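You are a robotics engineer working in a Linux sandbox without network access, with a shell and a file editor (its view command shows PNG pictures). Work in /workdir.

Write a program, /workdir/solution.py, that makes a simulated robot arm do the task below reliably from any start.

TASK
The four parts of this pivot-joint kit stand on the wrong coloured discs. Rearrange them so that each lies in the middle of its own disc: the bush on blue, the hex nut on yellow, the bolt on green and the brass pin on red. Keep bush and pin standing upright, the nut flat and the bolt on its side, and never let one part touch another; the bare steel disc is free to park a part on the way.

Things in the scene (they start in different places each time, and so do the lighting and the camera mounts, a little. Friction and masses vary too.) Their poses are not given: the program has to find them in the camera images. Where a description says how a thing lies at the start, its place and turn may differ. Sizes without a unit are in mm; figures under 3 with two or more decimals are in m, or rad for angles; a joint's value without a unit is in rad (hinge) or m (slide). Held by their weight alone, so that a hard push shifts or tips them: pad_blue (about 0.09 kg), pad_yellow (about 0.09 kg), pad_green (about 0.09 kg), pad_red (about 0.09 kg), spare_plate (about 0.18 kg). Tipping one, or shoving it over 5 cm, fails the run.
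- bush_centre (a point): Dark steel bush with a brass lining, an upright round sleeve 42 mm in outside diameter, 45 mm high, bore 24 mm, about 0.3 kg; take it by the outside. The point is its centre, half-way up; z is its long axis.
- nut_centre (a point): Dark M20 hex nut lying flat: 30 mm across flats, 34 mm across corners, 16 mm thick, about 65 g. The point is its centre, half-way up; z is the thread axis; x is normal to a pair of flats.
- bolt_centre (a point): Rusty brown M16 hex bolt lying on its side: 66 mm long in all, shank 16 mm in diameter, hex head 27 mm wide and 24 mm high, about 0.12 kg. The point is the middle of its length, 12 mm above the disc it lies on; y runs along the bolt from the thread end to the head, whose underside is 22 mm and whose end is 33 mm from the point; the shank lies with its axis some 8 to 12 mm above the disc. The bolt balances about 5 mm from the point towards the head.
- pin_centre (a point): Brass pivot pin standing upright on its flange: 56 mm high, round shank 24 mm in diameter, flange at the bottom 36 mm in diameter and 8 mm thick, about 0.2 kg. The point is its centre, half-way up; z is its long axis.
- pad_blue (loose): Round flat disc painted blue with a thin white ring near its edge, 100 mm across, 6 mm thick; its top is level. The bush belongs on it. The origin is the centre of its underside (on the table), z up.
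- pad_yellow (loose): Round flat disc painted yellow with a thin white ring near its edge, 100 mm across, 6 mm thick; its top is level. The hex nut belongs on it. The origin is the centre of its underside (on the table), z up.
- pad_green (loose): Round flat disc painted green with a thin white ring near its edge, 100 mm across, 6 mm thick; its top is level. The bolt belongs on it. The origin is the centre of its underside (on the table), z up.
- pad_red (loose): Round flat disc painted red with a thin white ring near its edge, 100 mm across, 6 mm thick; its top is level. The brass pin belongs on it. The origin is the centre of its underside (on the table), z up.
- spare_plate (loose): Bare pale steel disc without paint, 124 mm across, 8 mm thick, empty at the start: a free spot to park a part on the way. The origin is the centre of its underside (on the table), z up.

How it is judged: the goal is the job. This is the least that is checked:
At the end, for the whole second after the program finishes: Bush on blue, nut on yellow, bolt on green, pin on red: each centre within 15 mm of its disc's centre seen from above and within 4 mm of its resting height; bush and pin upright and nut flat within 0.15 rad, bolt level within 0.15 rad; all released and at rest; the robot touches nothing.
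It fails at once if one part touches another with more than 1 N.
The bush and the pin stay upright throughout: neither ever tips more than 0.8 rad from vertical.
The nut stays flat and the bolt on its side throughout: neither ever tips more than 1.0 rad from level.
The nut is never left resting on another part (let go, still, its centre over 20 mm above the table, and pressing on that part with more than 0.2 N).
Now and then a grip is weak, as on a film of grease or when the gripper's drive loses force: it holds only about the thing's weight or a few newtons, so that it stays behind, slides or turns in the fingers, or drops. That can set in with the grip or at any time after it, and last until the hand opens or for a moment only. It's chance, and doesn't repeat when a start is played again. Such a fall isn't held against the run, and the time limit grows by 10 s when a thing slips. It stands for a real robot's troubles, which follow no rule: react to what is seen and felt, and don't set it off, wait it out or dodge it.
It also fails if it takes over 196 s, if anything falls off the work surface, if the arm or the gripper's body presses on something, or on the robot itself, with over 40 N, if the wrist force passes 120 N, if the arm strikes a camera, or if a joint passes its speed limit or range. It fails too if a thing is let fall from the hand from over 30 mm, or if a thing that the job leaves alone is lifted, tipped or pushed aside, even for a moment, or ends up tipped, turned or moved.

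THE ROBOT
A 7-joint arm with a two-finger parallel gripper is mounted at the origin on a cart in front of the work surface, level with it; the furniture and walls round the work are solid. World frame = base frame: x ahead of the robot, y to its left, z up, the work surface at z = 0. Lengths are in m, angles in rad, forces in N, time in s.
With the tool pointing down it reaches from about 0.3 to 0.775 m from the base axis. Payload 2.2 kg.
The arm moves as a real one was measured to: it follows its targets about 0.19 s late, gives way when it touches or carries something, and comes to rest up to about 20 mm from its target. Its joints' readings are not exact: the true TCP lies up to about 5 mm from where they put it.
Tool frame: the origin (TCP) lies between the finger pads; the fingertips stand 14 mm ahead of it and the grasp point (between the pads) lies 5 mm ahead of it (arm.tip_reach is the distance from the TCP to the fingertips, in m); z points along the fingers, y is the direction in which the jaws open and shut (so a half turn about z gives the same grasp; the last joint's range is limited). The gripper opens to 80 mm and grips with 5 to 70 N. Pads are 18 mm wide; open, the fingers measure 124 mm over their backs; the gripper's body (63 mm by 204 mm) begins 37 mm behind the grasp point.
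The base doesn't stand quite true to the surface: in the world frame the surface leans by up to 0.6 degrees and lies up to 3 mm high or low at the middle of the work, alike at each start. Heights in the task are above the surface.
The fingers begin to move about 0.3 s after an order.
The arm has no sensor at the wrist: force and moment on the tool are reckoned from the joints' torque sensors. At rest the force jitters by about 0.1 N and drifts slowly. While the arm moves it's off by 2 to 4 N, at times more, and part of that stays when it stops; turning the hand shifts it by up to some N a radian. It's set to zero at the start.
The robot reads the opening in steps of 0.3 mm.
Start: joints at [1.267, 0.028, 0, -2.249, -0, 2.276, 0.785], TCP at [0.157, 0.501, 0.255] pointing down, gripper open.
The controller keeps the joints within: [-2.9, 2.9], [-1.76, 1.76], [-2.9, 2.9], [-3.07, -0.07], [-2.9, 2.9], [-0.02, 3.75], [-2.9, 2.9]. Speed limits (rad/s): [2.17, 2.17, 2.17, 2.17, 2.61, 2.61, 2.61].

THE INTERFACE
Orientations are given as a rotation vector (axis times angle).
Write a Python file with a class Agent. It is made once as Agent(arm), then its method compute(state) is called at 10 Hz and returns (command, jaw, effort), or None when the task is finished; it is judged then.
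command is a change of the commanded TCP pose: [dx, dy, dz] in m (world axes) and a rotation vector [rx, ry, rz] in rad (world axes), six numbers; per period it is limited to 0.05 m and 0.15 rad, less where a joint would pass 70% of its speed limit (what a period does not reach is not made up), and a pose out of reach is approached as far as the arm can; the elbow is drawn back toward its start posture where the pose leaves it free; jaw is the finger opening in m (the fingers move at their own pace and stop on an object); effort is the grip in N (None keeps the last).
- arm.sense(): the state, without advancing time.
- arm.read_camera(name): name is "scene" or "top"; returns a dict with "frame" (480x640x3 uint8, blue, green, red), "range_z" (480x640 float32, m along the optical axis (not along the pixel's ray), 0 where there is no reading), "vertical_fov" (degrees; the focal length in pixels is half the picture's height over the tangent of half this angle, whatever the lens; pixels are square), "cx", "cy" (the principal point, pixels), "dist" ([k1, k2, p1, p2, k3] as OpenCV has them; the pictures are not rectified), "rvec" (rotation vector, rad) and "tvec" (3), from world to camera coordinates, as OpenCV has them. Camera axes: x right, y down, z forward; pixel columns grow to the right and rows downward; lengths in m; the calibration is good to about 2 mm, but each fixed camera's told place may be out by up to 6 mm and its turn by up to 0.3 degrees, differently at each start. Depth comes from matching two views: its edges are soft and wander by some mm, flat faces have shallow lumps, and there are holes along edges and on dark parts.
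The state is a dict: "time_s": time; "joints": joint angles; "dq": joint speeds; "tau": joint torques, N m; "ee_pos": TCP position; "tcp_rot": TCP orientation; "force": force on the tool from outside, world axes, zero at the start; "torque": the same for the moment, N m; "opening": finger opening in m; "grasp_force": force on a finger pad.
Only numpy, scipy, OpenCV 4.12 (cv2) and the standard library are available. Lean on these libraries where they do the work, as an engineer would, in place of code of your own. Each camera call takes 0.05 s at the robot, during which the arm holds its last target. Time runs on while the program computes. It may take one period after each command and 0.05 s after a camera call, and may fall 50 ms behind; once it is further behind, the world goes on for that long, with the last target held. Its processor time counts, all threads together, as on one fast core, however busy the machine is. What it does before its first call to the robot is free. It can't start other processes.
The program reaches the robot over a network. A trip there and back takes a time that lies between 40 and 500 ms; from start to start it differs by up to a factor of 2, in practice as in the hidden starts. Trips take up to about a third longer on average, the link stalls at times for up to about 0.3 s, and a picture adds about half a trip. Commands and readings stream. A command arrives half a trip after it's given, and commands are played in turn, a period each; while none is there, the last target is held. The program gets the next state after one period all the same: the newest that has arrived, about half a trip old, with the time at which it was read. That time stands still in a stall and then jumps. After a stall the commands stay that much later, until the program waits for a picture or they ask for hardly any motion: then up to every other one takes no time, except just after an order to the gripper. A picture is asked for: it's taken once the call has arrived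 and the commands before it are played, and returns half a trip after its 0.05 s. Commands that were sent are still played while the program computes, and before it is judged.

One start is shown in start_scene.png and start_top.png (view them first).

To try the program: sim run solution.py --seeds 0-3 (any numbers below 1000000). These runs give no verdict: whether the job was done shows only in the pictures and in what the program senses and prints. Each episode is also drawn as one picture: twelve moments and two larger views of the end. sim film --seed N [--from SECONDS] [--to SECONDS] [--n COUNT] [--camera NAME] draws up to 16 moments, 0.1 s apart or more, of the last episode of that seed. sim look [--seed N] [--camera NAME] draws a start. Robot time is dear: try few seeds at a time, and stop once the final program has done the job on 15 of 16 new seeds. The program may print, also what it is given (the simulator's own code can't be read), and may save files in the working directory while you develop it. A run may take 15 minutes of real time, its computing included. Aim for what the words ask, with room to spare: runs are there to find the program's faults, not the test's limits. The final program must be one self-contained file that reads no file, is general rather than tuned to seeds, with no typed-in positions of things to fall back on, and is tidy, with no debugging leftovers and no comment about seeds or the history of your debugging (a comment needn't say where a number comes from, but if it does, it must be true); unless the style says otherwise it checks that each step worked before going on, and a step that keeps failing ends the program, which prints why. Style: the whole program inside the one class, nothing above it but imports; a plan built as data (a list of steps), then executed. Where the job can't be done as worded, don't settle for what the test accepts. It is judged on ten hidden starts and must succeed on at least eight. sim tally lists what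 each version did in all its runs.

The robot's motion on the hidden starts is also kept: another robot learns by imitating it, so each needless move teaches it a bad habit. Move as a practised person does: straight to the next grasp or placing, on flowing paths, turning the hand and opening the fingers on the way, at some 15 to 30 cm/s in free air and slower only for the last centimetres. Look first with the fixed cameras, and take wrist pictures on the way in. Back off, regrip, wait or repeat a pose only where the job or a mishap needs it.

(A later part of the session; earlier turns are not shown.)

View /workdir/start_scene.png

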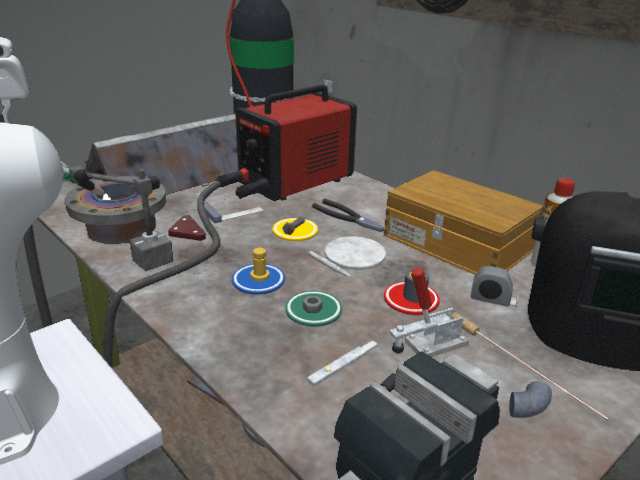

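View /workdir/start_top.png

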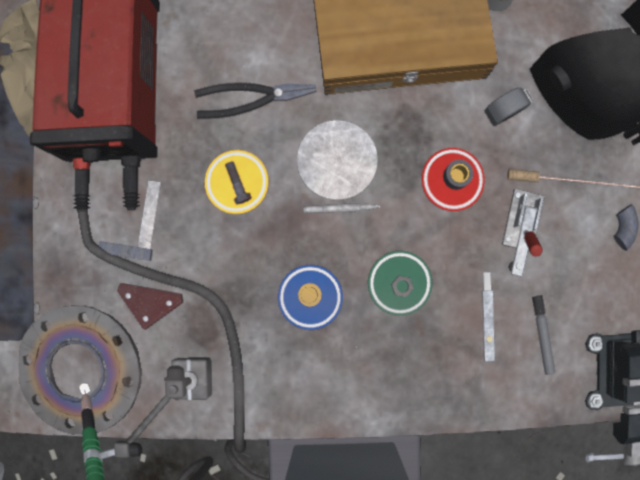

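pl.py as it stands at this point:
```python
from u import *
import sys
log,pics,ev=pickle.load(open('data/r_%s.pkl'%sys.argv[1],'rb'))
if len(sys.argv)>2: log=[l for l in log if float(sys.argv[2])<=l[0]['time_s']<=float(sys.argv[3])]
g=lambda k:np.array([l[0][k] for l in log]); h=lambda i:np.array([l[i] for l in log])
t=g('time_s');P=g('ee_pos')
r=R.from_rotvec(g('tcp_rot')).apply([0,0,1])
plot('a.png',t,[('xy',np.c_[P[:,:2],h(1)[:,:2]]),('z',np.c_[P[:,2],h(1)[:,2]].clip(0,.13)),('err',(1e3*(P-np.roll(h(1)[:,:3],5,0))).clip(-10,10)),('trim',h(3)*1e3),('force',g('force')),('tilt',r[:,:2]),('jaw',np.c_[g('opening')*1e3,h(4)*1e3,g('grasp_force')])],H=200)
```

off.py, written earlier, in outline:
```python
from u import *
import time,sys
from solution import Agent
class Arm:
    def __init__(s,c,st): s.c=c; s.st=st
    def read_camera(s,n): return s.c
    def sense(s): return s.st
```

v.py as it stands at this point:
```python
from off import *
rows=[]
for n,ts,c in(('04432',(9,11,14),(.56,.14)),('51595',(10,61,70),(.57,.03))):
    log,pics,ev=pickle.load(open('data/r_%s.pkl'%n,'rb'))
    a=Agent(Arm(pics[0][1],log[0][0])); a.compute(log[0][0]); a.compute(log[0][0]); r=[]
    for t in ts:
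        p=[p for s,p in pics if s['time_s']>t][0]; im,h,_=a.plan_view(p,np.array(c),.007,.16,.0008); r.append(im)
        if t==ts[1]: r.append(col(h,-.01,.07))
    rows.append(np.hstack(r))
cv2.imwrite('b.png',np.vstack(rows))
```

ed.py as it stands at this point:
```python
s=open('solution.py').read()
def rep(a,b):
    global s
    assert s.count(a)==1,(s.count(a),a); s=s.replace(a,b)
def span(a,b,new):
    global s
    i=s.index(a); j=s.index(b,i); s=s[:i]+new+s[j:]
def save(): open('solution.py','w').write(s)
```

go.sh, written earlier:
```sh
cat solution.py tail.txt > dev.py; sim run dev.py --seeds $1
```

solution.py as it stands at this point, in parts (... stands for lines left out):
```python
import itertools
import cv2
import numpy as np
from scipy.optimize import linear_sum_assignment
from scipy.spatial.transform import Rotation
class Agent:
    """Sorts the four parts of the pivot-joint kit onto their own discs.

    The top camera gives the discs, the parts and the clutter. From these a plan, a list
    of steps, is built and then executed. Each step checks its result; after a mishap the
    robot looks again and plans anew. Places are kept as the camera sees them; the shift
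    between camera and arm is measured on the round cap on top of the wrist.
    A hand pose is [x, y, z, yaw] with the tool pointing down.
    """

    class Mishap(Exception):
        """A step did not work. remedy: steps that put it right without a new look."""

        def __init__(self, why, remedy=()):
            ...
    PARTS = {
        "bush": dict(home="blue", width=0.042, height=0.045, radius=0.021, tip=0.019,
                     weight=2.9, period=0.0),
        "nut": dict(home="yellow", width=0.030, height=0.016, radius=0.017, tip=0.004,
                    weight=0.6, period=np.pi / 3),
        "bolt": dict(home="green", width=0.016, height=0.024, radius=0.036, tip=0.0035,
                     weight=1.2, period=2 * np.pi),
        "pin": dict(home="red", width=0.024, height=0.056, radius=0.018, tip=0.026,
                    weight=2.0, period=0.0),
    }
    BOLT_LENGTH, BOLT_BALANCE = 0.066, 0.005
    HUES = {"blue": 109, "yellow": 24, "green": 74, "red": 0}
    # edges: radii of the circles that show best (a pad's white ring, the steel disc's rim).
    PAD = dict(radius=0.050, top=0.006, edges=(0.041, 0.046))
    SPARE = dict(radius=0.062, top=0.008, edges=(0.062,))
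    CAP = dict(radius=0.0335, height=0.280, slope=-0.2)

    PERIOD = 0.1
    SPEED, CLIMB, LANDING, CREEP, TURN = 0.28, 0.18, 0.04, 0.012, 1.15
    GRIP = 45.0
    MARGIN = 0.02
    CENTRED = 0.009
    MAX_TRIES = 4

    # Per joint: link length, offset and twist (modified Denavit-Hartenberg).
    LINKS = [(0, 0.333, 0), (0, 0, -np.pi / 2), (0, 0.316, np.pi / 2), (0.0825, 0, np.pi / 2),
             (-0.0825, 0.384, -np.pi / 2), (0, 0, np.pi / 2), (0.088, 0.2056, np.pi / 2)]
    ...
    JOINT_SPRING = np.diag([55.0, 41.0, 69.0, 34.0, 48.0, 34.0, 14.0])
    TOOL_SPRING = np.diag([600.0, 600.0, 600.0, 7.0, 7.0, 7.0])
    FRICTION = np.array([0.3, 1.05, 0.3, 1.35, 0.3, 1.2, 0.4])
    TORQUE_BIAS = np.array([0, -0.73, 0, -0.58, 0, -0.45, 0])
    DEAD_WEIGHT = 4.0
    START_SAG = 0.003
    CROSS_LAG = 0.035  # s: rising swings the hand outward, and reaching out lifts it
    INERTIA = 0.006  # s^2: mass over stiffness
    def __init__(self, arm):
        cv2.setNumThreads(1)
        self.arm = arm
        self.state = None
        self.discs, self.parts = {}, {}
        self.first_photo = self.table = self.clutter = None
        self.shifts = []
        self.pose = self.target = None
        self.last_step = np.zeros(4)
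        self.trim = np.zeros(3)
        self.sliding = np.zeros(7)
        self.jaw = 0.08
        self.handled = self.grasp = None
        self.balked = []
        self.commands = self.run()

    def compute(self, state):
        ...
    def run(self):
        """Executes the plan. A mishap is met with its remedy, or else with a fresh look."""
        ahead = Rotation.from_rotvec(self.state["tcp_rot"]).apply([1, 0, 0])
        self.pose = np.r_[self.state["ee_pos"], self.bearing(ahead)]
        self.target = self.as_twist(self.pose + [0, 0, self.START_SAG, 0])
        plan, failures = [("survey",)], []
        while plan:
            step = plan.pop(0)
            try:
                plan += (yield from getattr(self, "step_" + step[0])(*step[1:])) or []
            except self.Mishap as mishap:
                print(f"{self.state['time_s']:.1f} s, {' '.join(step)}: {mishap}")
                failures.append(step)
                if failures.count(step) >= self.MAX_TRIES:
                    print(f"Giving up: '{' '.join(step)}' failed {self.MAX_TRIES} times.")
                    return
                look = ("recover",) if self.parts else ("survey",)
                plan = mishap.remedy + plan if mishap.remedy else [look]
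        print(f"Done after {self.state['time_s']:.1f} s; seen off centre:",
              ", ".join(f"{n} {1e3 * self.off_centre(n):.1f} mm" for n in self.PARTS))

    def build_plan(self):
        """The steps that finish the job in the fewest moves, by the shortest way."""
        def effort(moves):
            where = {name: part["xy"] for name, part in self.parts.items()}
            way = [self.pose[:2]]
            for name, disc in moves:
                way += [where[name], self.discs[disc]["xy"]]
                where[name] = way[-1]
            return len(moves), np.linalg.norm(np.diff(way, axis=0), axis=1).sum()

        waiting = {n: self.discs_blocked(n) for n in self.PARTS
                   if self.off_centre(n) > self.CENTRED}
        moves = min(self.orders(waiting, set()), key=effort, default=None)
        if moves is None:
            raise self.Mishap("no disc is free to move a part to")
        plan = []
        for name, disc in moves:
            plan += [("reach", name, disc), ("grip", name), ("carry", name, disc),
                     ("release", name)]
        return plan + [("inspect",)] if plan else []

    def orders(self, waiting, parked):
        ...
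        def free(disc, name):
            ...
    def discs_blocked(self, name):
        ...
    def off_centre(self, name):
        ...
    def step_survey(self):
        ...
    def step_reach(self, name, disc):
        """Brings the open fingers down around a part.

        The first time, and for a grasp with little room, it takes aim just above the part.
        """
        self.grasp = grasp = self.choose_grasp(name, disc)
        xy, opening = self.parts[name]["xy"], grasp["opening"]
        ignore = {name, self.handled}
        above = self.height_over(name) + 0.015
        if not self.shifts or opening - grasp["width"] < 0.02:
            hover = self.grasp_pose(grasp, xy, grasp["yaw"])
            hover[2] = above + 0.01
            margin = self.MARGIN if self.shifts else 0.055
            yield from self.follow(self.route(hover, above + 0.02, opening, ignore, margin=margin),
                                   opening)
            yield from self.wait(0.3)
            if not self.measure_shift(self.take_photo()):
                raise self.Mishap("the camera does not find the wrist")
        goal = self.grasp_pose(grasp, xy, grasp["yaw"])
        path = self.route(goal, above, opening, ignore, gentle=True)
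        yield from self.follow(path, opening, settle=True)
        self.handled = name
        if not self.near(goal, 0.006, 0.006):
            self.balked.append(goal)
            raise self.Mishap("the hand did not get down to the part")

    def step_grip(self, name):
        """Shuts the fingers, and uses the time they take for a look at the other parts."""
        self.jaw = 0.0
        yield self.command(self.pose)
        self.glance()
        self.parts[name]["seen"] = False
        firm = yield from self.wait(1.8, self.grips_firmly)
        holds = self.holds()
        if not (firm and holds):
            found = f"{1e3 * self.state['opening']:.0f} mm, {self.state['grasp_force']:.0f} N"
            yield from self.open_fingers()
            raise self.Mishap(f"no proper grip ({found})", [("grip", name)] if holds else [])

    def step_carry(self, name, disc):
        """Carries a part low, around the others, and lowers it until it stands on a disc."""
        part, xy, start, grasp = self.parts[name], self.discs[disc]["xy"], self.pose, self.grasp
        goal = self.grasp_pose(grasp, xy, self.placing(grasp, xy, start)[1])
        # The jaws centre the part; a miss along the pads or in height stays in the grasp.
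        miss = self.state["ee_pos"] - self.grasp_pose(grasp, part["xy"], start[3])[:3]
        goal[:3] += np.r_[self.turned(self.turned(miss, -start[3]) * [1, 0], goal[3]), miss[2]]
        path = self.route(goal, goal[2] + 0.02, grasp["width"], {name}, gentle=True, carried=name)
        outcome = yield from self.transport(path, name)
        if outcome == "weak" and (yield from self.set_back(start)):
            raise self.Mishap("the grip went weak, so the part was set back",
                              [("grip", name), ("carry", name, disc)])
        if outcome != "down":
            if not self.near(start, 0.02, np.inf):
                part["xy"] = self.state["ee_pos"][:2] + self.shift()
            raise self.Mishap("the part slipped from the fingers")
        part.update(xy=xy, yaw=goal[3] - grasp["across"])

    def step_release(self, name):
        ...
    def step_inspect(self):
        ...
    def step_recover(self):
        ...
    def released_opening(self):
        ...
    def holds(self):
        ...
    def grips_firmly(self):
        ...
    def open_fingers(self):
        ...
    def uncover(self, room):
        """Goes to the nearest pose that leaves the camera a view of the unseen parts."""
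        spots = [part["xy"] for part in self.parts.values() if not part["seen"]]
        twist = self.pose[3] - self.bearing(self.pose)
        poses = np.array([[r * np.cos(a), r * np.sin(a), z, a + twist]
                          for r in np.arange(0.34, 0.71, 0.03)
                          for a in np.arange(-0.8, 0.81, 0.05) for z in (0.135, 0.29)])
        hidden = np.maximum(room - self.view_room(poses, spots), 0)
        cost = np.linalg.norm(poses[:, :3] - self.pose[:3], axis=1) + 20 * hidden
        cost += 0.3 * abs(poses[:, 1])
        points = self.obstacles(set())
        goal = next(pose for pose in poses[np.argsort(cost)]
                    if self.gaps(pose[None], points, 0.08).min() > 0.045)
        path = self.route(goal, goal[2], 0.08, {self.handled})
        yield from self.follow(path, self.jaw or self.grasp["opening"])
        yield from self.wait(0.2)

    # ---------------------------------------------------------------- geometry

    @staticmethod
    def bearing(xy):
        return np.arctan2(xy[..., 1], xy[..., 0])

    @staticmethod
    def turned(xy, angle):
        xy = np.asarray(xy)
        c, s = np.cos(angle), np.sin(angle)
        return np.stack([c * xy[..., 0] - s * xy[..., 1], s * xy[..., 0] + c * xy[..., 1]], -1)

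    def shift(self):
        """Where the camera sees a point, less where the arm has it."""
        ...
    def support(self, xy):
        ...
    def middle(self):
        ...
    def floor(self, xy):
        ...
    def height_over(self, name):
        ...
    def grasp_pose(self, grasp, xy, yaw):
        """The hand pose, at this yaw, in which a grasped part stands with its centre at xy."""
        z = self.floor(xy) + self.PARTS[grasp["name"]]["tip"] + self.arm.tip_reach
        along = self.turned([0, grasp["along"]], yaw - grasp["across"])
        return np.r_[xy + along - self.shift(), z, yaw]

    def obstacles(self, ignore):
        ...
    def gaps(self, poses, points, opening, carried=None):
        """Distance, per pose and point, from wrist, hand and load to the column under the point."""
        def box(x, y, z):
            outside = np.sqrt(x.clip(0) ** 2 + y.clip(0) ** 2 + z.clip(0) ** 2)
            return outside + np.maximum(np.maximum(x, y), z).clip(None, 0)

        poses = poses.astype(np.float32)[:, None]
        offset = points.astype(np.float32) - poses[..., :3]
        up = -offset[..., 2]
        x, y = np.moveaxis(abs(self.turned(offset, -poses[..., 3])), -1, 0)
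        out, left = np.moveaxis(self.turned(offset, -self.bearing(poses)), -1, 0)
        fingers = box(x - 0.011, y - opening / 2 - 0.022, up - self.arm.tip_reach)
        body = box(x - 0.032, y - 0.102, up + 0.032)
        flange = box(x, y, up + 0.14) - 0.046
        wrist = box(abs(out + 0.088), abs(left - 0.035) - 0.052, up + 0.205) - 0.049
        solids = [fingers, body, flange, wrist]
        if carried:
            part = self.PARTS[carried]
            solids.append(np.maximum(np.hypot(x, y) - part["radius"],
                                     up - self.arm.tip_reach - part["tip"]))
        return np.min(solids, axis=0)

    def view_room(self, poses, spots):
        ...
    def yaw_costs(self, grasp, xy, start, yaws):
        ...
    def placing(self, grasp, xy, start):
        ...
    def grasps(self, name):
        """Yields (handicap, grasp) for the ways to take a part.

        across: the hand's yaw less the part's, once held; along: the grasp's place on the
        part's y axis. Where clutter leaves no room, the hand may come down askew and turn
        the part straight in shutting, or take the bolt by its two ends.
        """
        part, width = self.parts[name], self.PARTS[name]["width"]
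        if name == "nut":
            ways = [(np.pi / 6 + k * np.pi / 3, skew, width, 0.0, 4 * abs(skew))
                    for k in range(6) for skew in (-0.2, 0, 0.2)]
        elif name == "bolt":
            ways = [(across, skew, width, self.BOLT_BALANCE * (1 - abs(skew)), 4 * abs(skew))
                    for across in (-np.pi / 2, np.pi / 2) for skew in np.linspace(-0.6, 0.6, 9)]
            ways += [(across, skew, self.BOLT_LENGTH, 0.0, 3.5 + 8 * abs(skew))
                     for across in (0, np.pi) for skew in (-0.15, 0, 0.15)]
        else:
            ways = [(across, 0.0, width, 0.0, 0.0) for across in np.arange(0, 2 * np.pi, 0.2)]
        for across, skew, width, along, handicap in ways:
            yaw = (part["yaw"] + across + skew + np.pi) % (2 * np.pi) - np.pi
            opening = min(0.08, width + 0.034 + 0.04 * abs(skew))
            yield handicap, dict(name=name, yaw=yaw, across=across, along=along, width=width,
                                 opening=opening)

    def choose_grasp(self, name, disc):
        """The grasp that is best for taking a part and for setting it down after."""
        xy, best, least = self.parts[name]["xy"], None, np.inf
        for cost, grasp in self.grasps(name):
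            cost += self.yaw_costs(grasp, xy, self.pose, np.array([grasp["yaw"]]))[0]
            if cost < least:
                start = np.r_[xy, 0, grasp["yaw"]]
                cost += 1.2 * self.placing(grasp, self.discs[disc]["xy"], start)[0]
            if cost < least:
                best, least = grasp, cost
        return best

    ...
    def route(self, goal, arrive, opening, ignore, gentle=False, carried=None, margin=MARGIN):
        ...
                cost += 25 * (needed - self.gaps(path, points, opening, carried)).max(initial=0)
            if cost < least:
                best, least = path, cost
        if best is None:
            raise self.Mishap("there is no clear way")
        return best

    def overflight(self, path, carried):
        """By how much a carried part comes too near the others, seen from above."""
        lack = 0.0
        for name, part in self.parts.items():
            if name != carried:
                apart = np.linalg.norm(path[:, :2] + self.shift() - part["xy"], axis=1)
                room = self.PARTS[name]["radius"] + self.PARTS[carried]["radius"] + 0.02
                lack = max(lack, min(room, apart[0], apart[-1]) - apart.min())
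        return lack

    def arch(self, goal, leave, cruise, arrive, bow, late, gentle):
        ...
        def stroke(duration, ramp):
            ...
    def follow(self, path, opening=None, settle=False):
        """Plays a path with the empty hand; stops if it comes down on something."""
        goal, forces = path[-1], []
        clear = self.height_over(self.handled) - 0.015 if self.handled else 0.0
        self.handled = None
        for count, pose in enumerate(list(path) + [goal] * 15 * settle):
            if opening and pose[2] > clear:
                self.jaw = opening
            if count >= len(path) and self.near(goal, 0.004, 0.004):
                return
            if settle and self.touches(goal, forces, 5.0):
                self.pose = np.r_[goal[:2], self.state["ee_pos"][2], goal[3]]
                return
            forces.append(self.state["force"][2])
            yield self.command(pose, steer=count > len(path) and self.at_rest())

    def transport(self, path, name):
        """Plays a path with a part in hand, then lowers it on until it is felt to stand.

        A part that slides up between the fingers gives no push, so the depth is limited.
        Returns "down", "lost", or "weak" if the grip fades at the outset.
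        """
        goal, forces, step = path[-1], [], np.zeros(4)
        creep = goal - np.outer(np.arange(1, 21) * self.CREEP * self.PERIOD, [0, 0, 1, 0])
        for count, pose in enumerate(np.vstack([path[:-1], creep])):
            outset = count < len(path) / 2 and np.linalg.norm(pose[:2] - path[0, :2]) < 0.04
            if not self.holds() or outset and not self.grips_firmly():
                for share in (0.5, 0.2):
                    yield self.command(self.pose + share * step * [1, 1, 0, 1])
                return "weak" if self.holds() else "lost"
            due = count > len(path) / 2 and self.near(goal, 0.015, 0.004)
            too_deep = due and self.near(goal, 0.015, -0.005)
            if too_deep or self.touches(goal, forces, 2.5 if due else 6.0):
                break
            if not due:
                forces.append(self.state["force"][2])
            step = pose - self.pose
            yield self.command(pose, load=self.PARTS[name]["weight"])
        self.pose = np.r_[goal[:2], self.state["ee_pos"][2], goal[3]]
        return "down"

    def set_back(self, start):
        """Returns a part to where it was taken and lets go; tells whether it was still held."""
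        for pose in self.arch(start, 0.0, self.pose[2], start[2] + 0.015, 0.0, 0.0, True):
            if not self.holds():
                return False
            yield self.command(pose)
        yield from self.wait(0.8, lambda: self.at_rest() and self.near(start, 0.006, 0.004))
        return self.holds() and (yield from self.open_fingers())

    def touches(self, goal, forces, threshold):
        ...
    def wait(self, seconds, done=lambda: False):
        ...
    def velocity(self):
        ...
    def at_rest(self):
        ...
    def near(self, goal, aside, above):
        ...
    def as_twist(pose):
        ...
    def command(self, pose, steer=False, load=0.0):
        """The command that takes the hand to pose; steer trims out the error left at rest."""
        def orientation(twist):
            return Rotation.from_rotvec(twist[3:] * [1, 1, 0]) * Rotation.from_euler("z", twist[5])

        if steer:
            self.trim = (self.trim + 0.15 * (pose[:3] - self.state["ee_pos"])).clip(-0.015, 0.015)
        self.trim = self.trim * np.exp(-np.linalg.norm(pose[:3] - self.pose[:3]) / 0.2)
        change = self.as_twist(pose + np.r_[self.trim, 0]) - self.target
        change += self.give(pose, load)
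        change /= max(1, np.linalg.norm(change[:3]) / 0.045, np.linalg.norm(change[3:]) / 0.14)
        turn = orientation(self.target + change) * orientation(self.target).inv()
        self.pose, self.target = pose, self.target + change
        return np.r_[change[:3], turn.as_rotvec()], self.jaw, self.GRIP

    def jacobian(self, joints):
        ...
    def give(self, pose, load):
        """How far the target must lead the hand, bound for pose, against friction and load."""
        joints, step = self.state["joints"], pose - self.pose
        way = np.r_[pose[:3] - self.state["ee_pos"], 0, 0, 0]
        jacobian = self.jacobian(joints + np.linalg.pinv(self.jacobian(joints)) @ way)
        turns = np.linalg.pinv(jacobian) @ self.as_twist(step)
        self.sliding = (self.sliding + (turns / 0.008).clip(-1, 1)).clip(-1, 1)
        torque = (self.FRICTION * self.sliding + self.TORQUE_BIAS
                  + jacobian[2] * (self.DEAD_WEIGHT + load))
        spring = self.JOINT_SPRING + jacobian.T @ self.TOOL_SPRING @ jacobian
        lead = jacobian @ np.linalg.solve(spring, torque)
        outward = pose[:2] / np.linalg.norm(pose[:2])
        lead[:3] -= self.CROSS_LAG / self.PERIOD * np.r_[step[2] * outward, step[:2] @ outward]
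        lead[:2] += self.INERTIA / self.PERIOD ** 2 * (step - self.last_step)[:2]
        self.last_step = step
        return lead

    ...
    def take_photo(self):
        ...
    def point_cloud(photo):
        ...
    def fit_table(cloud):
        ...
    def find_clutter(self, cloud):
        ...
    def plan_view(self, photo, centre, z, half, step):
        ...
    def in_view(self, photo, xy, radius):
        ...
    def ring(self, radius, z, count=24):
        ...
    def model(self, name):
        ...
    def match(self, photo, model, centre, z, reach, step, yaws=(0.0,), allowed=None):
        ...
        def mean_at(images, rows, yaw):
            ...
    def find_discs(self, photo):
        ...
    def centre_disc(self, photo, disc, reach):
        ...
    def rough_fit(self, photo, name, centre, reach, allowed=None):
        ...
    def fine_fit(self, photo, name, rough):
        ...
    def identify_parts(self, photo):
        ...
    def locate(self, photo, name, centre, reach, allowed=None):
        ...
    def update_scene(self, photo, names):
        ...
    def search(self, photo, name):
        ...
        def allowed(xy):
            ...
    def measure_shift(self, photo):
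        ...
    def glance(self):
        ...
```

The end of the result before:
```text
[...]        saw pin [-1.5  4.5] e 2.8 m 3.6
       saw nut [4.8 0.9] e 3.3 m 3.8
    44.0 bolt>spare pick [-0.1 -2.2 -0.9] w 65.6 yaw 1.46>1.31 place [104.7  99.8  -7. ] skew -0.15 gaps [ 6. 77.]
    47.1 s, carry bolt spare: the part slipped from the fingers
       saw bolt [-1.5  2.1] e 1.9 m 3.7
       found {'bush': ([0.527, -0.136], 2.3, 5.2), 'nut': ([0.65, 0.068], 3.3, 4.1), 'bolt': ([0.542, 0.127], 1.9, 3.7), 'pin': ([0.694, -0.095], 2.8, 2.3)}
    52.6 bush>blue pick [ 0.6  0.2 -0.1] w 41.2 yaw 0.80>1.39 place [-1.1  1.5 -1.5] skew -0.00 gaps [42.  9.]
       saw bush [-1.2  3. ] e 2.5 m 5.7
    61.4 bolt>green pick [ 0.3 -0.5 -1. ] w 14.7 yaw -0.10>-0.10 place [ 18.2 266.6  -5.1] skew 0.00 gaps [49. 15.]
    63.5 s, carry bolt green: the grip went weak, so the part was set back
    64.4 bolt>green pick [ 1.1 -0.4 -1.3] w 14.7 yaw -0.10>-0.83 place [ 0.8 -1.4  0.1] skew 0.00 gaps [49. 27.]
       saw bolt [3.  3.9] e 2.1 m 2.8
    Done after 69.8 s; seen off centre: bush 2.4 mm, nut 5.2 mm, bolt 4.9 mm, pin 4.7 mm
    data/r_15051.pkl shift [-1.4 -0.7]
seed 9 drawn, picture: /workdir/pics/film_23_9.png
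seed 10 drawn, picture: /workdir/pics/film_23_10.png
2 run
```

```bash
cd /workdir; python3 pl.py 15051 0 60; sim film --seed 10 --from 2 --to 6.5 --n 8 --camera top; cat > v.py <<'E'
from off import *
log,pics,ev=pickle.load(open('data/r_15051.pkl','rb'))
a=Agent(Arm(pics[0][1],log[0][0])); a.compute(log[0][0]); a.compute(log[0][0]); print(a.grasp); a.shifts=[np.array([-.0014,-.0007])]
for l in log:
    s=l[0]
    if 2.4<s['time_s']<6 or (41<s['time_s']<44 or 54<s['time_s']<57) and int(s['time_s']*10)%3==0:
        yaw=a.bearing(R.from_rotvec(s['tcp_rot']).apply([1,0,0])); P=a.obstacles(set(a.PARTS)); g=a.gaps(np.r_[s['ee_pos'],yaw][None],P,.08)[0]
        print('%.1f'%s['time_s'],s['ee_pos'].round(3),'%.2f'%yaw,l[1].round(3),s['force'].round(1),'%.3f'%g.min(),P[g.argmin()].round(3))
E
python3 v.py
```

View /workdir/a.png

```text
picture: /workdir/pics/part_0_10.png
{'name': 'bolt', 'yaw': np.float64(0.34261101961531004), 'across': 1.5707963267948966, 'along': np.float64(0.0035000000000000005), 'width': 0.016, 'opening': np.float64(0.062)}
2.4 [0.404 0.369 0.252] 1.44 [0.56  0.294 0.251 1.541] [ 0.3 -0.7 -0.4] 0.095 [0.275 0.367 0.17 ]
2.5 [0.43  0.355 0.252] 1.46 [0.585 0.281 0.247 1.558] [-0.3 -0.1  0.2] 0.111 [0.266 0.306 0.195]
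2.6 [0.452 0.343 0.252] 1.47 [0.609 0.268 0.238 1.575] [-0.3 -0.3  0.2] 0.119 [0.346 0.238 0.189]
2.7 [0.478 0.329 0.252] 1.49 [0.632 0.257 0.223 1.59 ] [-0.6 -0.2 -0.3] 0.119 [0.346 0.238 0.189]
2.8 [0.488 0.324 0.252] 1.50 [0.649 0.248 0.206 1.602] [-1.2 -0.2 -0.6] 0.119 [0.346 0.238 0.189]
2.9 [0.524 0.305 0.251] 1.52 [0.66  0.242 0.188 1.609] [-0.  -1.1  0.6] 0.099 [0.679 0.326 0.199]
3.0 [0.55  0.291 0.251] 1.54 [0.665 0.239 0.17  1.613] [-1.4  0.1  0.2] 0.079 [0.68  0.316 0.198]
3.1 [0.575 0.278 0.248] 1.56 [0.666 0.239 0.152 1.613] [-1.1 -0.8  0.6] 0.061 [0.683 0.296 0.196]
3.2 [0.6   0.265 0.242] 1.57 [0.666 0.239 0.135 1.613] [-0.5 -0.9  1.4] 0.042 [0.69  0.286 0.199]
3.3 [0.623 0.254 0.229] 1.59 [0.666 0.239 0.117 1.613] [-0.1  0.   1.2] 0.027 [0.69  0.286 0.199]
3.4 [0.64  0.246 0.212] 1.60 [0.666 0.239 0.1   1.613] [-0.5 -0.4  1.5] 0.027 [0.699 0.286 0.197]
3.5 [0.654 0.241 0.192] 1.61 [0.666 0.239 0.085 1.613] [ 0.7 -0.2 -0.2] 0.028 [0.69  0.286 0.199]
3.6 [0.662 0.238 0.172] 1.61 [0.666 0.239 0.075 1.613] [ 0.6 -0.1  0.2] 0.016 [0.69  0.286 0.199]
3.7 [0.666 0.238 0.154] 1.62 [0.666 0.239 0.071 1.613] [ 0.5 -0.9  0.8] 0.014 [0.766 0.288 0.197]
3.8 [0.668 0.239 0.137] 1.62 [0.666 0.239 0.071 1.613] [ 0.5 -0.2  0.8] 0.012 [0.719 0.286 0.168]
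3.9 [0.669 0.24  0.12 ] 1.62 [0.666 0.239 0.071 1.613] [-0.2 -0.4  1. ] 0.011 [0.719 0.286 0.168]
4.0 [0.669 0.24  0.105] 1.62 [0.666 0.239 0.071 1.613] [-0.2 -0.9  0.1] 0.011 [0.719 0.286 0.168]
4.1 [0.672 0.241 0.096] 1.62 [0.666 0.239 0.071 1.613] [ 0.4 -1.1  8.5] 0.010 [0.719 0.286 0.168]
4.2 [0.674 0.242 0.095] 1.62 [0.666 0.239 0.071 1.613] [ 0.6 -0.6 10.4] 0.010 [0.778 0.287 0.197]
4.3 [0.675 0.242 0.095] 1.62 [0.667 0.239 0.071 1.613] [ 0.2 -0.7 10.8] 0.009 [0.778 0.287 0.197]
4.8 [0.675 0.243 0.095] 1.62 [0.668 0.239 0.068 1.613] [-3.2 -2.2 13.8] 0.008 [0.778 0.287 0.197]
4.8 [0.675 0.243 0.095] 1.62 [0.668 0.24  0.06  1.613] [-3.2 -2.2 13.8] 0.008 [0.778 0.287 0.197]
5.1 [0.675 0.243 0.095] 1.62 [0.668 0.24  0.05  1.613] [-3.2 -2.2 13.6] 0.008 [0.778 0.287 0.197]
5.2 [0.675 0.243 0.095] 1.62 [0.668 0.24  0.041 1.613] [-3.3 -2.2 13.7] 0.008 [0.778 0.287 0.197]
5.3 [0.675 0.243 0.095] 1.62 [0.668 0.24  0.034 1.613] [-3.2 -2.4 13.4] 0.007 [0.778 0.287 0.197]
5.4 [0.675 0.243 0.095] 1.62 [0.668 0.24  0.03  1.613] [-3.3 -2.4 13.6] 0.007 [0.778 0.287 0.197]
5.5 [0.675 0.243 0.094] 1.62 [0.668 0.24  0.026 1.613] [-4.7 -2.9 16.4] 0.007 [0.778 0.287 0.197]
5.5 [0.675 0.243 0.094] 1.62 [0.668 0.24  0.025 1.613] [-4.7 -2.9 16.4] 0.007 [0.778 0.287 0.197]
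5.7 [0.677 0.244 0.094] 1.62 [0.667 0.239 0.095 1.612] [-9.5 -5.1 26.1] 0.006 [0.778 0.287 0.197]
5.8 [0.678 0.244 0.094] 1.62 [0.665 0.234 0.103 1.605] [-10.5  -5.4  28.7] 0.006 [0.778 0.287 0.197]
5.9 [0.679 0.245 0.093] 1.62 [0.659 0.223 0.116 1.591] [-11.2  -5.6  31.9] 0.005 [0.778 0.287 0.197]
41.1 [0.667 0.238 0.082] 1.47 [0.667 0.24  0.071 1.463] [-1.7 -1.1  0.5] 0.012 [0.69  0.286 0.199]
41.4 [0.667 0.237 0.076] 1.47 [0.667 0.24  0.071 1.463] [-2.1 -1.9  0.3] 0.011 [0.69  0.286 0.199]
42.1 [0.667 0.237 0.071] 1.47 [0.667 0.24  0.068 1.463] [-1.9 -2.2  0.2] 0.009 [0.69  0.286 0.199]
42.4 [0.667 0.237 0.071] 1.47 [0.667 0.24  0.041 1.463] [-1.8 -1.9 -0.1] 0.009 [0.69  0.286 0.199]
42.6 [0.668 0.237 0.067] 1.47 [0.667 0.24  0.026 1.463] [-1.8 -1.4  1. ] 0.008 [0.69  0.286 0.199]
43.0 [0.668 0.237 0.04 ] 1.46 [0.667 0.24  0.025 1.463] [-1.6 -1.9  0.8] 0.008 [0.69  0.286 0.199]
43.2 [0.667 0.238 0.025] 1.46 [0.667 0.24  0.025 1.463] [-0.6 -2.1  0.7] 0.008 [0.69  0.286 0.199]
43.9 [0.667 0.237 0.024] 1.46 [0.667 0.24  0.025 1.463] [-0.7 -2.5  0.4] 0.008 [0.69  0.286 0.199]
54.1 [ 0.554 -0.06   0.081] 0.91 [0.624 0.119 0.081 1.202] [-1.1  0.2 -3.4] 0.130 [ 0.78  -0.065  0.1  ]
54.4 [0.581 0.017 0.079] 1.03 [0.653 0.195 0.081 1.324] [-1.3  1.5 -3.6] 0.092 [ 0.777 -0.008  0.104]
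54.7 [0.609 0.097 0.079] 1.16 [0.668 0.235 0.073 1.386] [-1.4 -0.4 -3.3] 0.084 [0.776 0.017 0.106]
55.0 [0.635 0.171 0.079] 1.28 [0.669 0.236 0.049 1.389] [ 0.2 -0.2 -2.5] 0.083 [0.69  0.286 0.199]
55.3 [0.657 0.228 0.077] 1.36 [0.669 0.236 0.041 1.389] [-0.7 -0.3 -2. ] 0.024 [0.69  0.286 0.199]
55.6 [0.666 0.238 0.057] 1.38 [0.669 0.236 0.037 1.389] [-0.4 -1.5 -3.6] 0.008 [0.69  0.286 0.199]
55.9 [0.667 0.237 0.04 ] 1.38 [0.669 0.236 0.034 1.389] [-0.9 -0.2 -2.6] 0.008 [0.69  0.286 0.199]
56.2 [0.667 0.237 0.039] 1.38 [0.669 0.236 0.039 1.389] [-1.3 -0.4 -0.5] 0.008 [0.69  0.286 0.199]
56.4 [0.668 0.237 0.039] 1.38 [0.669 0.236 0.039 1.389] [-1.6 -0.5  0.7] 0.008 [0.69  0.286 0.199]
56.8 [0.668 0.237 0.039] 1.38 [0.669 0.236 0.039 1.389] [-1.8 -0.6  1. ] 0.008 [0.69  0.286 0.199]
```

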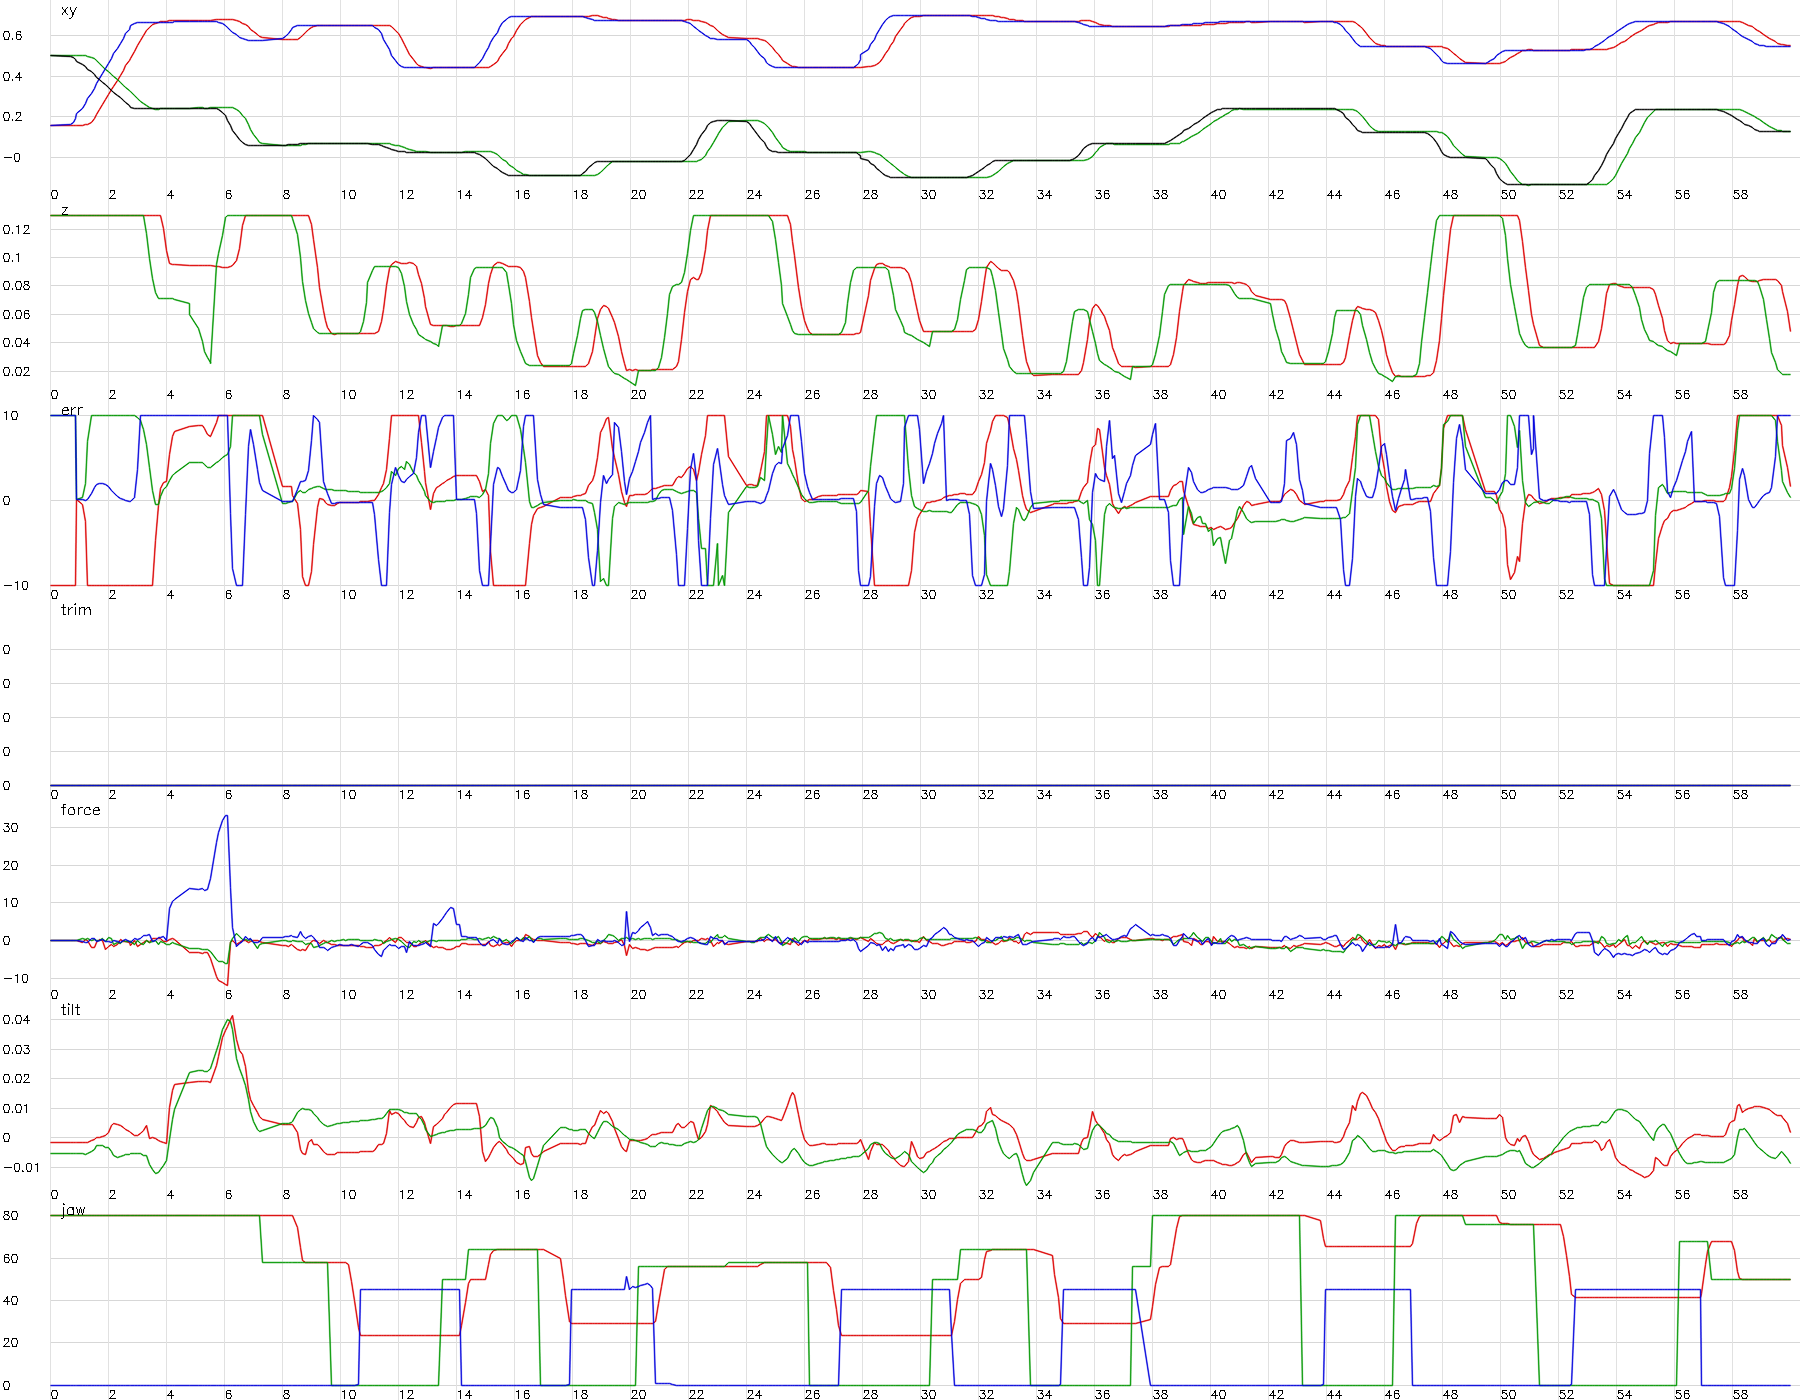

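```bash
cd /workdir; python3 - <<'E'
from ed import *
import ed
rep('''    A hand pose is [x, y, z, yaw] with the tool pointing down.''','''    A hand pose is [x, y, z, yaw, lean]: the tool points down, but for a lean about the
    line on which the jaws move, which makes room beside tall clutter.''')
rep('self.bearing(ahead)]','self.bearing(ahead), 0.0]')
rep('[0, 0, self.START_SAG, 0]','self.START_SAG * self.UP')
rep('    PERIOD = 0.1\n','    UP = np.array([0, 0, 1, 0, 0])\n    PERIOD = 0.1\n')
rep('[0, 0, 1, 0])','self.UP)')
rep('step * [1, 1, 0, 1]','step * (1 - self.UP)')
ed.s=ed.s.replace('np.zeros(4)','np.zeros(5)').replace('self.state["ee_pos"][2], goal[3]]','self.state["ee_pos"][2], goal[3:]]')
rep('z, a + twist]','z, a + twist, 0]')
rep('np.r_[self.trim, 0]','np.r_[self.trim, 0, 0]')
rep('''    @staticmethod
    def as_twist(pose):
        return np.r_[pose[:3], 0, 0, pose[3]]''','''    def as_twist(self, pose):
        return np.r_[pose[:3], self.turned([0, pose[4]], pose[3]), pose[3]]''')
rep('@ self.as_twist(step)','@ (self.as_twist(pose) - self.as_twist(self.pose))')
rep('self.shift(), z, yaw]','self.shift(), z, yaw, grasp["lean"]]')
span('        up = -offset[..., 2]','        if carried:','''        ahead, side = np.moveaxis(self.turned(offset, -poses[..., 3]), -1, 0)
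        cos, sin = np.cos(poses[..., 4]), np.sin(poses[..., 4])
        ahead, up = cos * ahead - sin * offset[..., 2], -cos * offset[..., 2] - sin * ahead
''')
span('        ahead, side = np.moveaxis','        if carried:','''        ahead, side = np.moveaxis(self.turned(offset, -poses[..., 3]), -1, 0)
        up, y, lean = -offset[..., 2], abs(side), poses[..., 4]

        def x(low, high):
            """Distance ahead of, or behind, the leaning tool axis between two heights."""
            return abs(ahead - lean * (low + high) / 2) - abs(lean) * (high - low) / 2

        at_wrist = np.stack([ahead - 0.2 * lean, side], -1)
        out, left = np.moveaxis(self.turned(at_wrist, poses[..., 3] - self.bearing(poses)), -1, 0)
        fingers = box(x(0, 0.03) - 0.011, y - opening / 2 - 0.022, up - self.arm.tip_reach)
        body = box(x(0.032, 0.1) - 0.032, y - 0.102, up + 0.032 * (1 - abs(lean)))
        bracket = box(x(0.1, 0.14) - 0.044, abs(side + 0.045) - 0.045, up + 0.1)
        flange = np.maximum(np.hypot(x(0.1, 0.22), y) - 0.046, up + 0.1)
        wrist = box(abs(out + 0.088), abs(left - 0.035) - 0.052, up + 0.205) - 0.049
        solids = [fingers, body, bracket, flange, wrist]
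''')
rep('np.hypot(x, y) - part','np.hypot(ahead, y) - part')
span('        for across, skew, width, along, handicap in ways','    def choose_grasp','''        for lean, way in itertools.product((0.0, -0.2, 0.2), ways):
            across, skew, width, along, handicap = way
            yaw = (part["yaw"] + across + skew + np.pi) % (2 * np.pi) - np.pi
            opening = min(0.08, width + 0.034 + 0.04 * abs(skew))
            yield handicap + 8 * abs(lean), dict(name=name, yaw=yaw, lean=lean, across=across,
                                                 along=along, width=width, opening=opening)

''')
rep('''        for cost, grasp in self.grasps(name):
            cost += self.yaw_costs(grasp, xy, self.pose, np.array([grasp["yaw"]]))[0]
''','''        for cost, grasp in self.grasps(name):
            if cost < least:
                cost += self.yaw_costs(grasp, xy, self.pose, np.array([grasp["yaw"]]))[0]
''')
rep('''            return len(moves), np.linalg.norm(np.diff(way, axis=0), axis=1).sum()
''','''            length = np.linalg.norm(np.diff(way, axis=0), axis=1).sum()
            if moves and not self.shifts:
                tall = self.clutter[self.clutter[:, 2] > 0.08, :2]
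                length += 10 * (0.125 - np.linalg.norm(tall - way[1], axis=1).min(initial=0.125))
            return len(moves), length
''')
rep('''        """The steps that finish the job in the fewest moves, by the shortest way."""''','''        """The steps that finish the job in the fewest moves, by the shortest way.

        While the camera's shift is unknown, it does not begin right beside tall clutter.
        """''')
span('''            yield from self.follow(self.route(hover''','''        goal = self.grasp_pose(grasp, xy, grasp["yaw"])''','''            path = self.route(hover, above + 0.02, opening, ignore, margin=margin)
            yield from self.descend(path, opening)
            if not self.measure_shift(self.take_photo()):
                raise self.Mishap("the camera does not find the wrist")
''')
span('''        yield from self.follow(path, opening, settle=True)''','    def step_grip','''        try:
            yield from self.descend(path, opening)
        finally:
            self.handled = name

''')
rep('''    def transport(''','''    def descend(self, path, opening):
        """Follows a path that ends downward, and makes sure that the hand got there."""
        yield from self.follow(path, opening, settle=True)
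        if not self.near(path[-1], 0.006, 0.006):
            self.balked.append(path[-1])
            raise self.Mishap("the hand did not get down to the part")

    def transport(''')
rep('''and self.touches(goal, forces, 5.0):
                self.pose = np.r_[goal[:2], self.state["ee_pos"][2], goal[3:]]
                return
''','''and self.touches(goal, forces, 5.0):
                self.pose = np.r_[goal[:2], self.state["ee_pos"][2], goal[3:]]
                return
''')
rep('''        if outcome != "down":
''','''        if outcome == "down" and not self.near(goal, 0.015, self.PARTS[name]["height"] / 2):
            self.balked.append(goal)
            yield from self.set_back(start, path[::-1])
            raise self.Mishap("the hand was held up over the disc, so the part was set back")
        if outcome != "down":
''')
rep('''        if outcome == "weak" and (yield from self.set_back(start)):
            raise self.Mishap("the grip went weak, so the part was set back",
                              [("grip", name), ("carry", name, disc)])
''','''        if outcome == "weak":
            back = self.arch(start, 0.0, self.pose[2], start[2] + 0.015, 0.0, 0.0, True)
            if (yield from self.set_back(back)):
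                raise self.Mishap("the grip went weak, so the part was set back",
                                  [("grip", name), ("carry", name, disc)])
''')
rep('''self.near(goal, 0.015, self.PARTS[name]["height"] / 2):''','''self.near(goal, 0.015, 0.025):''')
rep('''            yield from self.set_back(start, path[::-1])
''','''            yield from self.set_back(self.carrying_route(start, name))
''')
rep('''self.route(goal, goal[2] + 0.02, grasp["width"], {name}, gentle=True, carried=name)''','''self.carrying_route(goal, name)''')
rep('''    def overflight''','''    def carrying_route(self, goal, name):
        return self.route(goal, goal[2] + 0.02, self.grasp["width"], {name}, True, name)

    def overflight''')
rep('def set_back(self, start)','def set_back(self, path)')
rep('for pose in self.arch(start, 0.0, self.pose[2], start[2] + 0.015, 0.0, 0.0, True):','for pose in path:')
rep('self.near(start, 0.006, 0.004)','self.near(path[-1], 0.006, 0.004)')
save()
E
sed -i "s/'skew %.2f gaps'%sk/'skew %.2f lean %.1f gaps'%(sk,s.grasp['lean'])/" tail.txt
cat > v.py <<'E'
from off import *
import glob
# identification margins, cap scores, wide search
for f in sorted(glob.glob('data/r_*.pkl')):
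    log,pics,ev=pickle.load(open(f,'rb'))
    a=Agent(Arm(pics[0][1],log[0][0])); a.compute(log[0][0]); a.compute(log[0][0]); ph=a.first_photo
    S=np.array([[a.rough_fit(ph,n,a.discs[d]['xy'],.024)['score'] for d in a.HUES] for n in a.PARTS])
    import itertools; sc=sorted(S[range(4),p].sum() for p in itertools.permutations(range(4)))
    a.arm=Arm(pics[1][1],pics[1][0]); m=a.match; got=[]
    a.match=lambda *x,**k:(got.append(m(*x,**k)),got[-1])[1]; a.measure_shift(pics[1][1]); a.match=m
    out=[]
    for n in a.PARTS: a.parts[n]['xy']=a.discs[a.PARTS[n]['home']]['xy']
    for n in a.PARTS:
        h=a.parts[n]['xy']
        if not a.in_view(pics[-1][1],h,.04): vis='hid'
        else: vis='vis'
        a.parts[n].update(xy=h+[-.08,.07],seen=False); t=time.process_time(); ok=a.search(pics[-1][1],n); t=time.process_time()-t
        out.append('%s %s %s %.0f'%(n,vis,ok,a.off_centre(n)*1e3)); a.parts[n].update(xy=h,seen=True)
    print(f[7:12],'margin %.1f cap %.1f t %.2f'%(sc[-1]-sc[-2],got[0]['edge'],t),out)
E
OMP_NUM_THREADS=1 python3 v.py; sh go.sh 10-12
```

```text
03636 margin 2.9 cap 3.8 t 0.12 ['bush vis True 1', 'nut hid True 242', 'bolt vis True 4', 'pin hid False 106']
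04432 margin 3.5 cap 3.9 t 0.12 ['bush vis False 106', 'nut vis True 124', 'bolt vis True 123', 'pin vis False 106']
15051 margin 3.7 cap 3.4 t 0.13 ['bush vis True 2', 'nut vis True 5', 'bolt vis True 5', 'pin vis True 8']
22199 margin 4.0 cap 3.6 t 0.11 ['bush vis True 2', 'nut vis True 2', 'bolt vis True 1', 'pin vis True 5']
31409 margin 4.8 cap 3.9 t 0.11 ['bush vis True 6', 'nut vis True 2', 'bolt vis True 2', 'pin vis True 2']
51595 margin 3.7 cap 3.7 t 0.09 ['bush vis True 4', 'nut hid False 106', 'bolt hid True 152', 'pin vis True 4']
63389 margin 3.2 cap 3.7 t 0.13 ['bush vis True 3', 'nut hid True 214', 'bolt hid True 129', 'pin hid True 7']
68651 margin 4.3 cap 3.6 t 0.12 ['bush vis True 2', 'nut vis True 3', 'bolt vis True 3', 'pin vis True 1']
68884 margin 3.6 cap 3.9 t 0.13 ['bush vis True 1', 'nut hid True 188', 'bolt hid True 270', 'pin hid False 106']
78943 margin 3.8 cap 4.0 t 0.11 ['bush vis True 2', 'nut vis True 5', 'bolt vis True 4', 'pin vis True 7']
82438 margin 4.8 cap 3.7 t 0.12 ['bush vis True 4', 'nut vis True 5', 'bolt vis True 4', 'pin hid False 106']
seed 10: ran (59.01 s, 0.34 s of it while the program computed)
  peaks (forces smoothed over 0.04 s; joint_speed as a share of its limit): {'wrist_N': 9.96, 'joint_speed': 0.48}
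  printed:
    7.3 pin>spare pick [ 0.6 -0.5 -1.3] w 23.2 yaw 0.20>0.16 place [ 0.7 -0.7 -1.8] skew 0.00 lean 0.0 gaps [72. 63.]
    15.2 nut>yellow pick [ 0.3  0.3 -0.3] w 29.2 yaw 0.26>0.49 place [-0.7  0.3 -1.6] skew 0.00 lean 0.0 gaps [38. 52.]
       saw nut [-1.5  3.9] e 3.4 m 3.6
    21.7 pin>red pick [0.6 0.4 0. ] w 23.2 yaw 0.36>0.36 place [-250.5  114.1    2.2] skew 0.00 lean 0.0 gaps [66. 35.]
    24.2 s, carry pin red: the grip went weak, so the part was set back
    25.1 pin>red pick [ 1.  -0.2  1.5] w 23.2 yaw 0.36>0.17 place [-0.3 -1.1  3.1] skew 0.00 lean 0.0 gaps [66. 46.]
       saw pin [2.4 4.2] e 2.7 m 3.9
    32.5 bush>spare pick [ 0.1 -1.3 -0.1] w 41.2 yaw 0.00>0.00 place [  90.6 -162.2   -0.5] skew 0.00 lean 0.0 gaps [21. 70.]
    34.7 s, carry bush spare: the grip went weak, so the part was set back
    35.6 bush>spare pick [ 1.  -0.6  1.2] w 41.2 yaw 0.00>0.31 place [-0.6  0.1 -0.2] skew 0.00 lean 0.0 gaps [21. 69.]
       saw bush [0. 3.] e 3.4 m 6.4
    44.0 bolt>green pick [-0.   0.4 -0.9] w 64.7 yaw 1.61>1.01 place [0.9 0.5 0.9] skew 0.00 lean -0.2 gaps [18. 27.]
       saw bolt [0.6 0.9] e 2.1 m 2.0
    51.8 bush>blue pick [0.7 1.3 0. ] w 41.2 yaw 1.20>1.48 place [-1.7  2.5 -0.2] skew 0.00 lean -0.2 gaps [69. 27.]
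       saw bush [-1.2  3. ] e 2.7 m 6.1
    Done after 57.1 s; seen off centre: bush 3.2 mm, nut 4.2 mm, bolt 0.9 mm, pin 4.3 mm
    data/r_15051.pkl shift [-1.7  0.4]
seed 11: ran (54.78 s, 0.33 s of it while the program computed)
  peaks (forces smoothed over 0.04 s; joint_speed as a share of its limit): {'wrist_N': 7.74, 'joint_speed': 0.5}
  printed:
    7.0 bolt>spare pick [ 0.6 -0.3 -0.7] w 14.7 yaw 1.29>1.29 place [ 15.7 148.3  -2.6] skew -0.00 lean 0.0 gaps [24. 54.]
    9.6 s, carry bolt spare: the grip went weak, so the part was set back
    10.7 bolt>spare pick [ 1.4 -0.2 -0.8] w 14.7 yaw 1.29>0.98 place [ 1.   0.3 -1.2] skew -0.00 lean 0.0 gaps [24. 51.]
    17.7 bush>blue pick [ 0.2 -0.4 -0.3] w 41.2 yaw 0.80>1.18 place [ 0.1  0.3 -1.7] skew -0.00 lean 0.0 gaps [66. 34.]
       saw bolt [2.1 0.6] e 3.8 m 3.8
       saw bush [-0.3 -0.3] e 2.5 m 4.7
    25.1 bolt>green pick [ 0.5 -0.1 -0.2] w 15.0 yaw 0.97>0.90 place [-0.   0.4  0.1] skew -0.00 lean 0.0 gaps [76. 66.]
       saw bolt [-0.9  1.5] e 1.8 m 1.6
    32.2 nut>spare pick [ 0.1  0.1 -0.6] w 29.5 yaw 0.03>-0.10 place [ 1.   0.5 -2.7] skew 0.00 lean 0.0 gaps [23. 22.]
       saw nut [2.4 0.9] e 3.1 m 3.5
    40.3 pin>red pick [ 0.1  0.2 -0.4] w 23.2 yaw 0.20>-0.02 place [-1.  -0.7 -0. ] skew 0.00 lean 0.0 gaps [31. 42.]
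       saw pin [1.5 1.5] e 2.7 m 2.8
    47.1 nut>yellow pick [ 0.4 -0.2 -0.1] w 29.5 yaw -0.17>0.17 place [0.2 1.6 1.6] skew 0.00 lean 0.0 gaps [21. 28.]
       saw nut [-0.6  3. ] e 3.2 m 3.2
    Done after 52.8 s; seen off centre: bush 0.4 mm, nut 3.1 mm, bolt 1.7 mm, pin 2.1 mm
    data/r_81238.pkl shift [-8.4 -0.7]
seed 12: ran (53.26 s, 0.33 s of it while the program computed)
  peaks (forces smoothed over 0.04 s; joint_speed as a share of its limit): {'wrist_N': 9.48, 'joint_speed': 0.47}
  printed:
    6.4 nut>spare pick [ 0.6 -0.2 -0.5] w 29.2 yaw 0.32>-0.11 place [ 0.4 -0.4  0.8] skew 0.00 lean 0.0 gaps [14. 44.]
       saw nut [-0.9  5.7] e 2.7 m 4.0
    13.0 pin>red pick [ 0.1  0.7 -0.3] w 23.2 yaw 0.20>0.40 place [-0.4  0.3 -1. ] skew 0.00 lean 0.0 gaps [27. 19.]
       saw pin [0.9 3.9] e 2.3 m 2.4
    20.2 nut>yellow pick [ 0.1 -0.6 -0.5] w 29.2 yaw -0.08>-0.08 place [ -28.1 -160.9    1.7] skew 0.00 lean 0.0 gaps [45. 46.]
    22.6 s, carry nut yellow: the grip went weak, so the part was set back
    23.4 nut>yellow pick [ 0.7 -0.6  0.7] w 29.2 yaw -0.08>0.16 place [-0.2  0.7  0.1] skew 0.00 lean 0.0 gaps [45. 32.]
       saw nut [0.  5.4] e 3.0 m 2.9
    29.5 bush>spare pick [ 0.2 -0.2 -0.4] w 41.2 yaw 0.40>-0.13 place [-0.3 -1.4  0.9] skew 0.00 lean 0.0 gaps [13. 53.]
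       saw bush [0.  3.3] e 3.0 m 5.9
    38.0 bolt>green pick [ 0.4 -0.2 -0.4] w 14.7 yaw 1.06>1.04 place [ 0.1 -0.3 -0.9] skew 0.00 lean 0.0 gaps [81. 19.]
       saw bolt [-1.5 -0.6] e 1.8 m 3.5
    46.2 bush>blue pick [ 0.3 -0.3 -0.4] w 41.2 yaw 0.40>0.35 place [ 0.1 -0.5 -0.8] skew 0.00 lean 0.0 gaps [43. 65.]
       saw bush [-1.2  2.1] e 2.3 m 4.2
    Done after 51.4 s; seen off centre: bush 2.4 mm, nut 5.4 mm, bolt 1.6 mm, pin 4.0 mm
    data/r_42513.pkl shift [-2.1  2.8]
seed 10 drawn, picture: /workdir/pics/film_26_10.png
seed 11 drawn, picture: /workdir/pics/film_26_11.png
seed 12 drawn, picture: /workdir/pics/film_26_12.png
3 run
```

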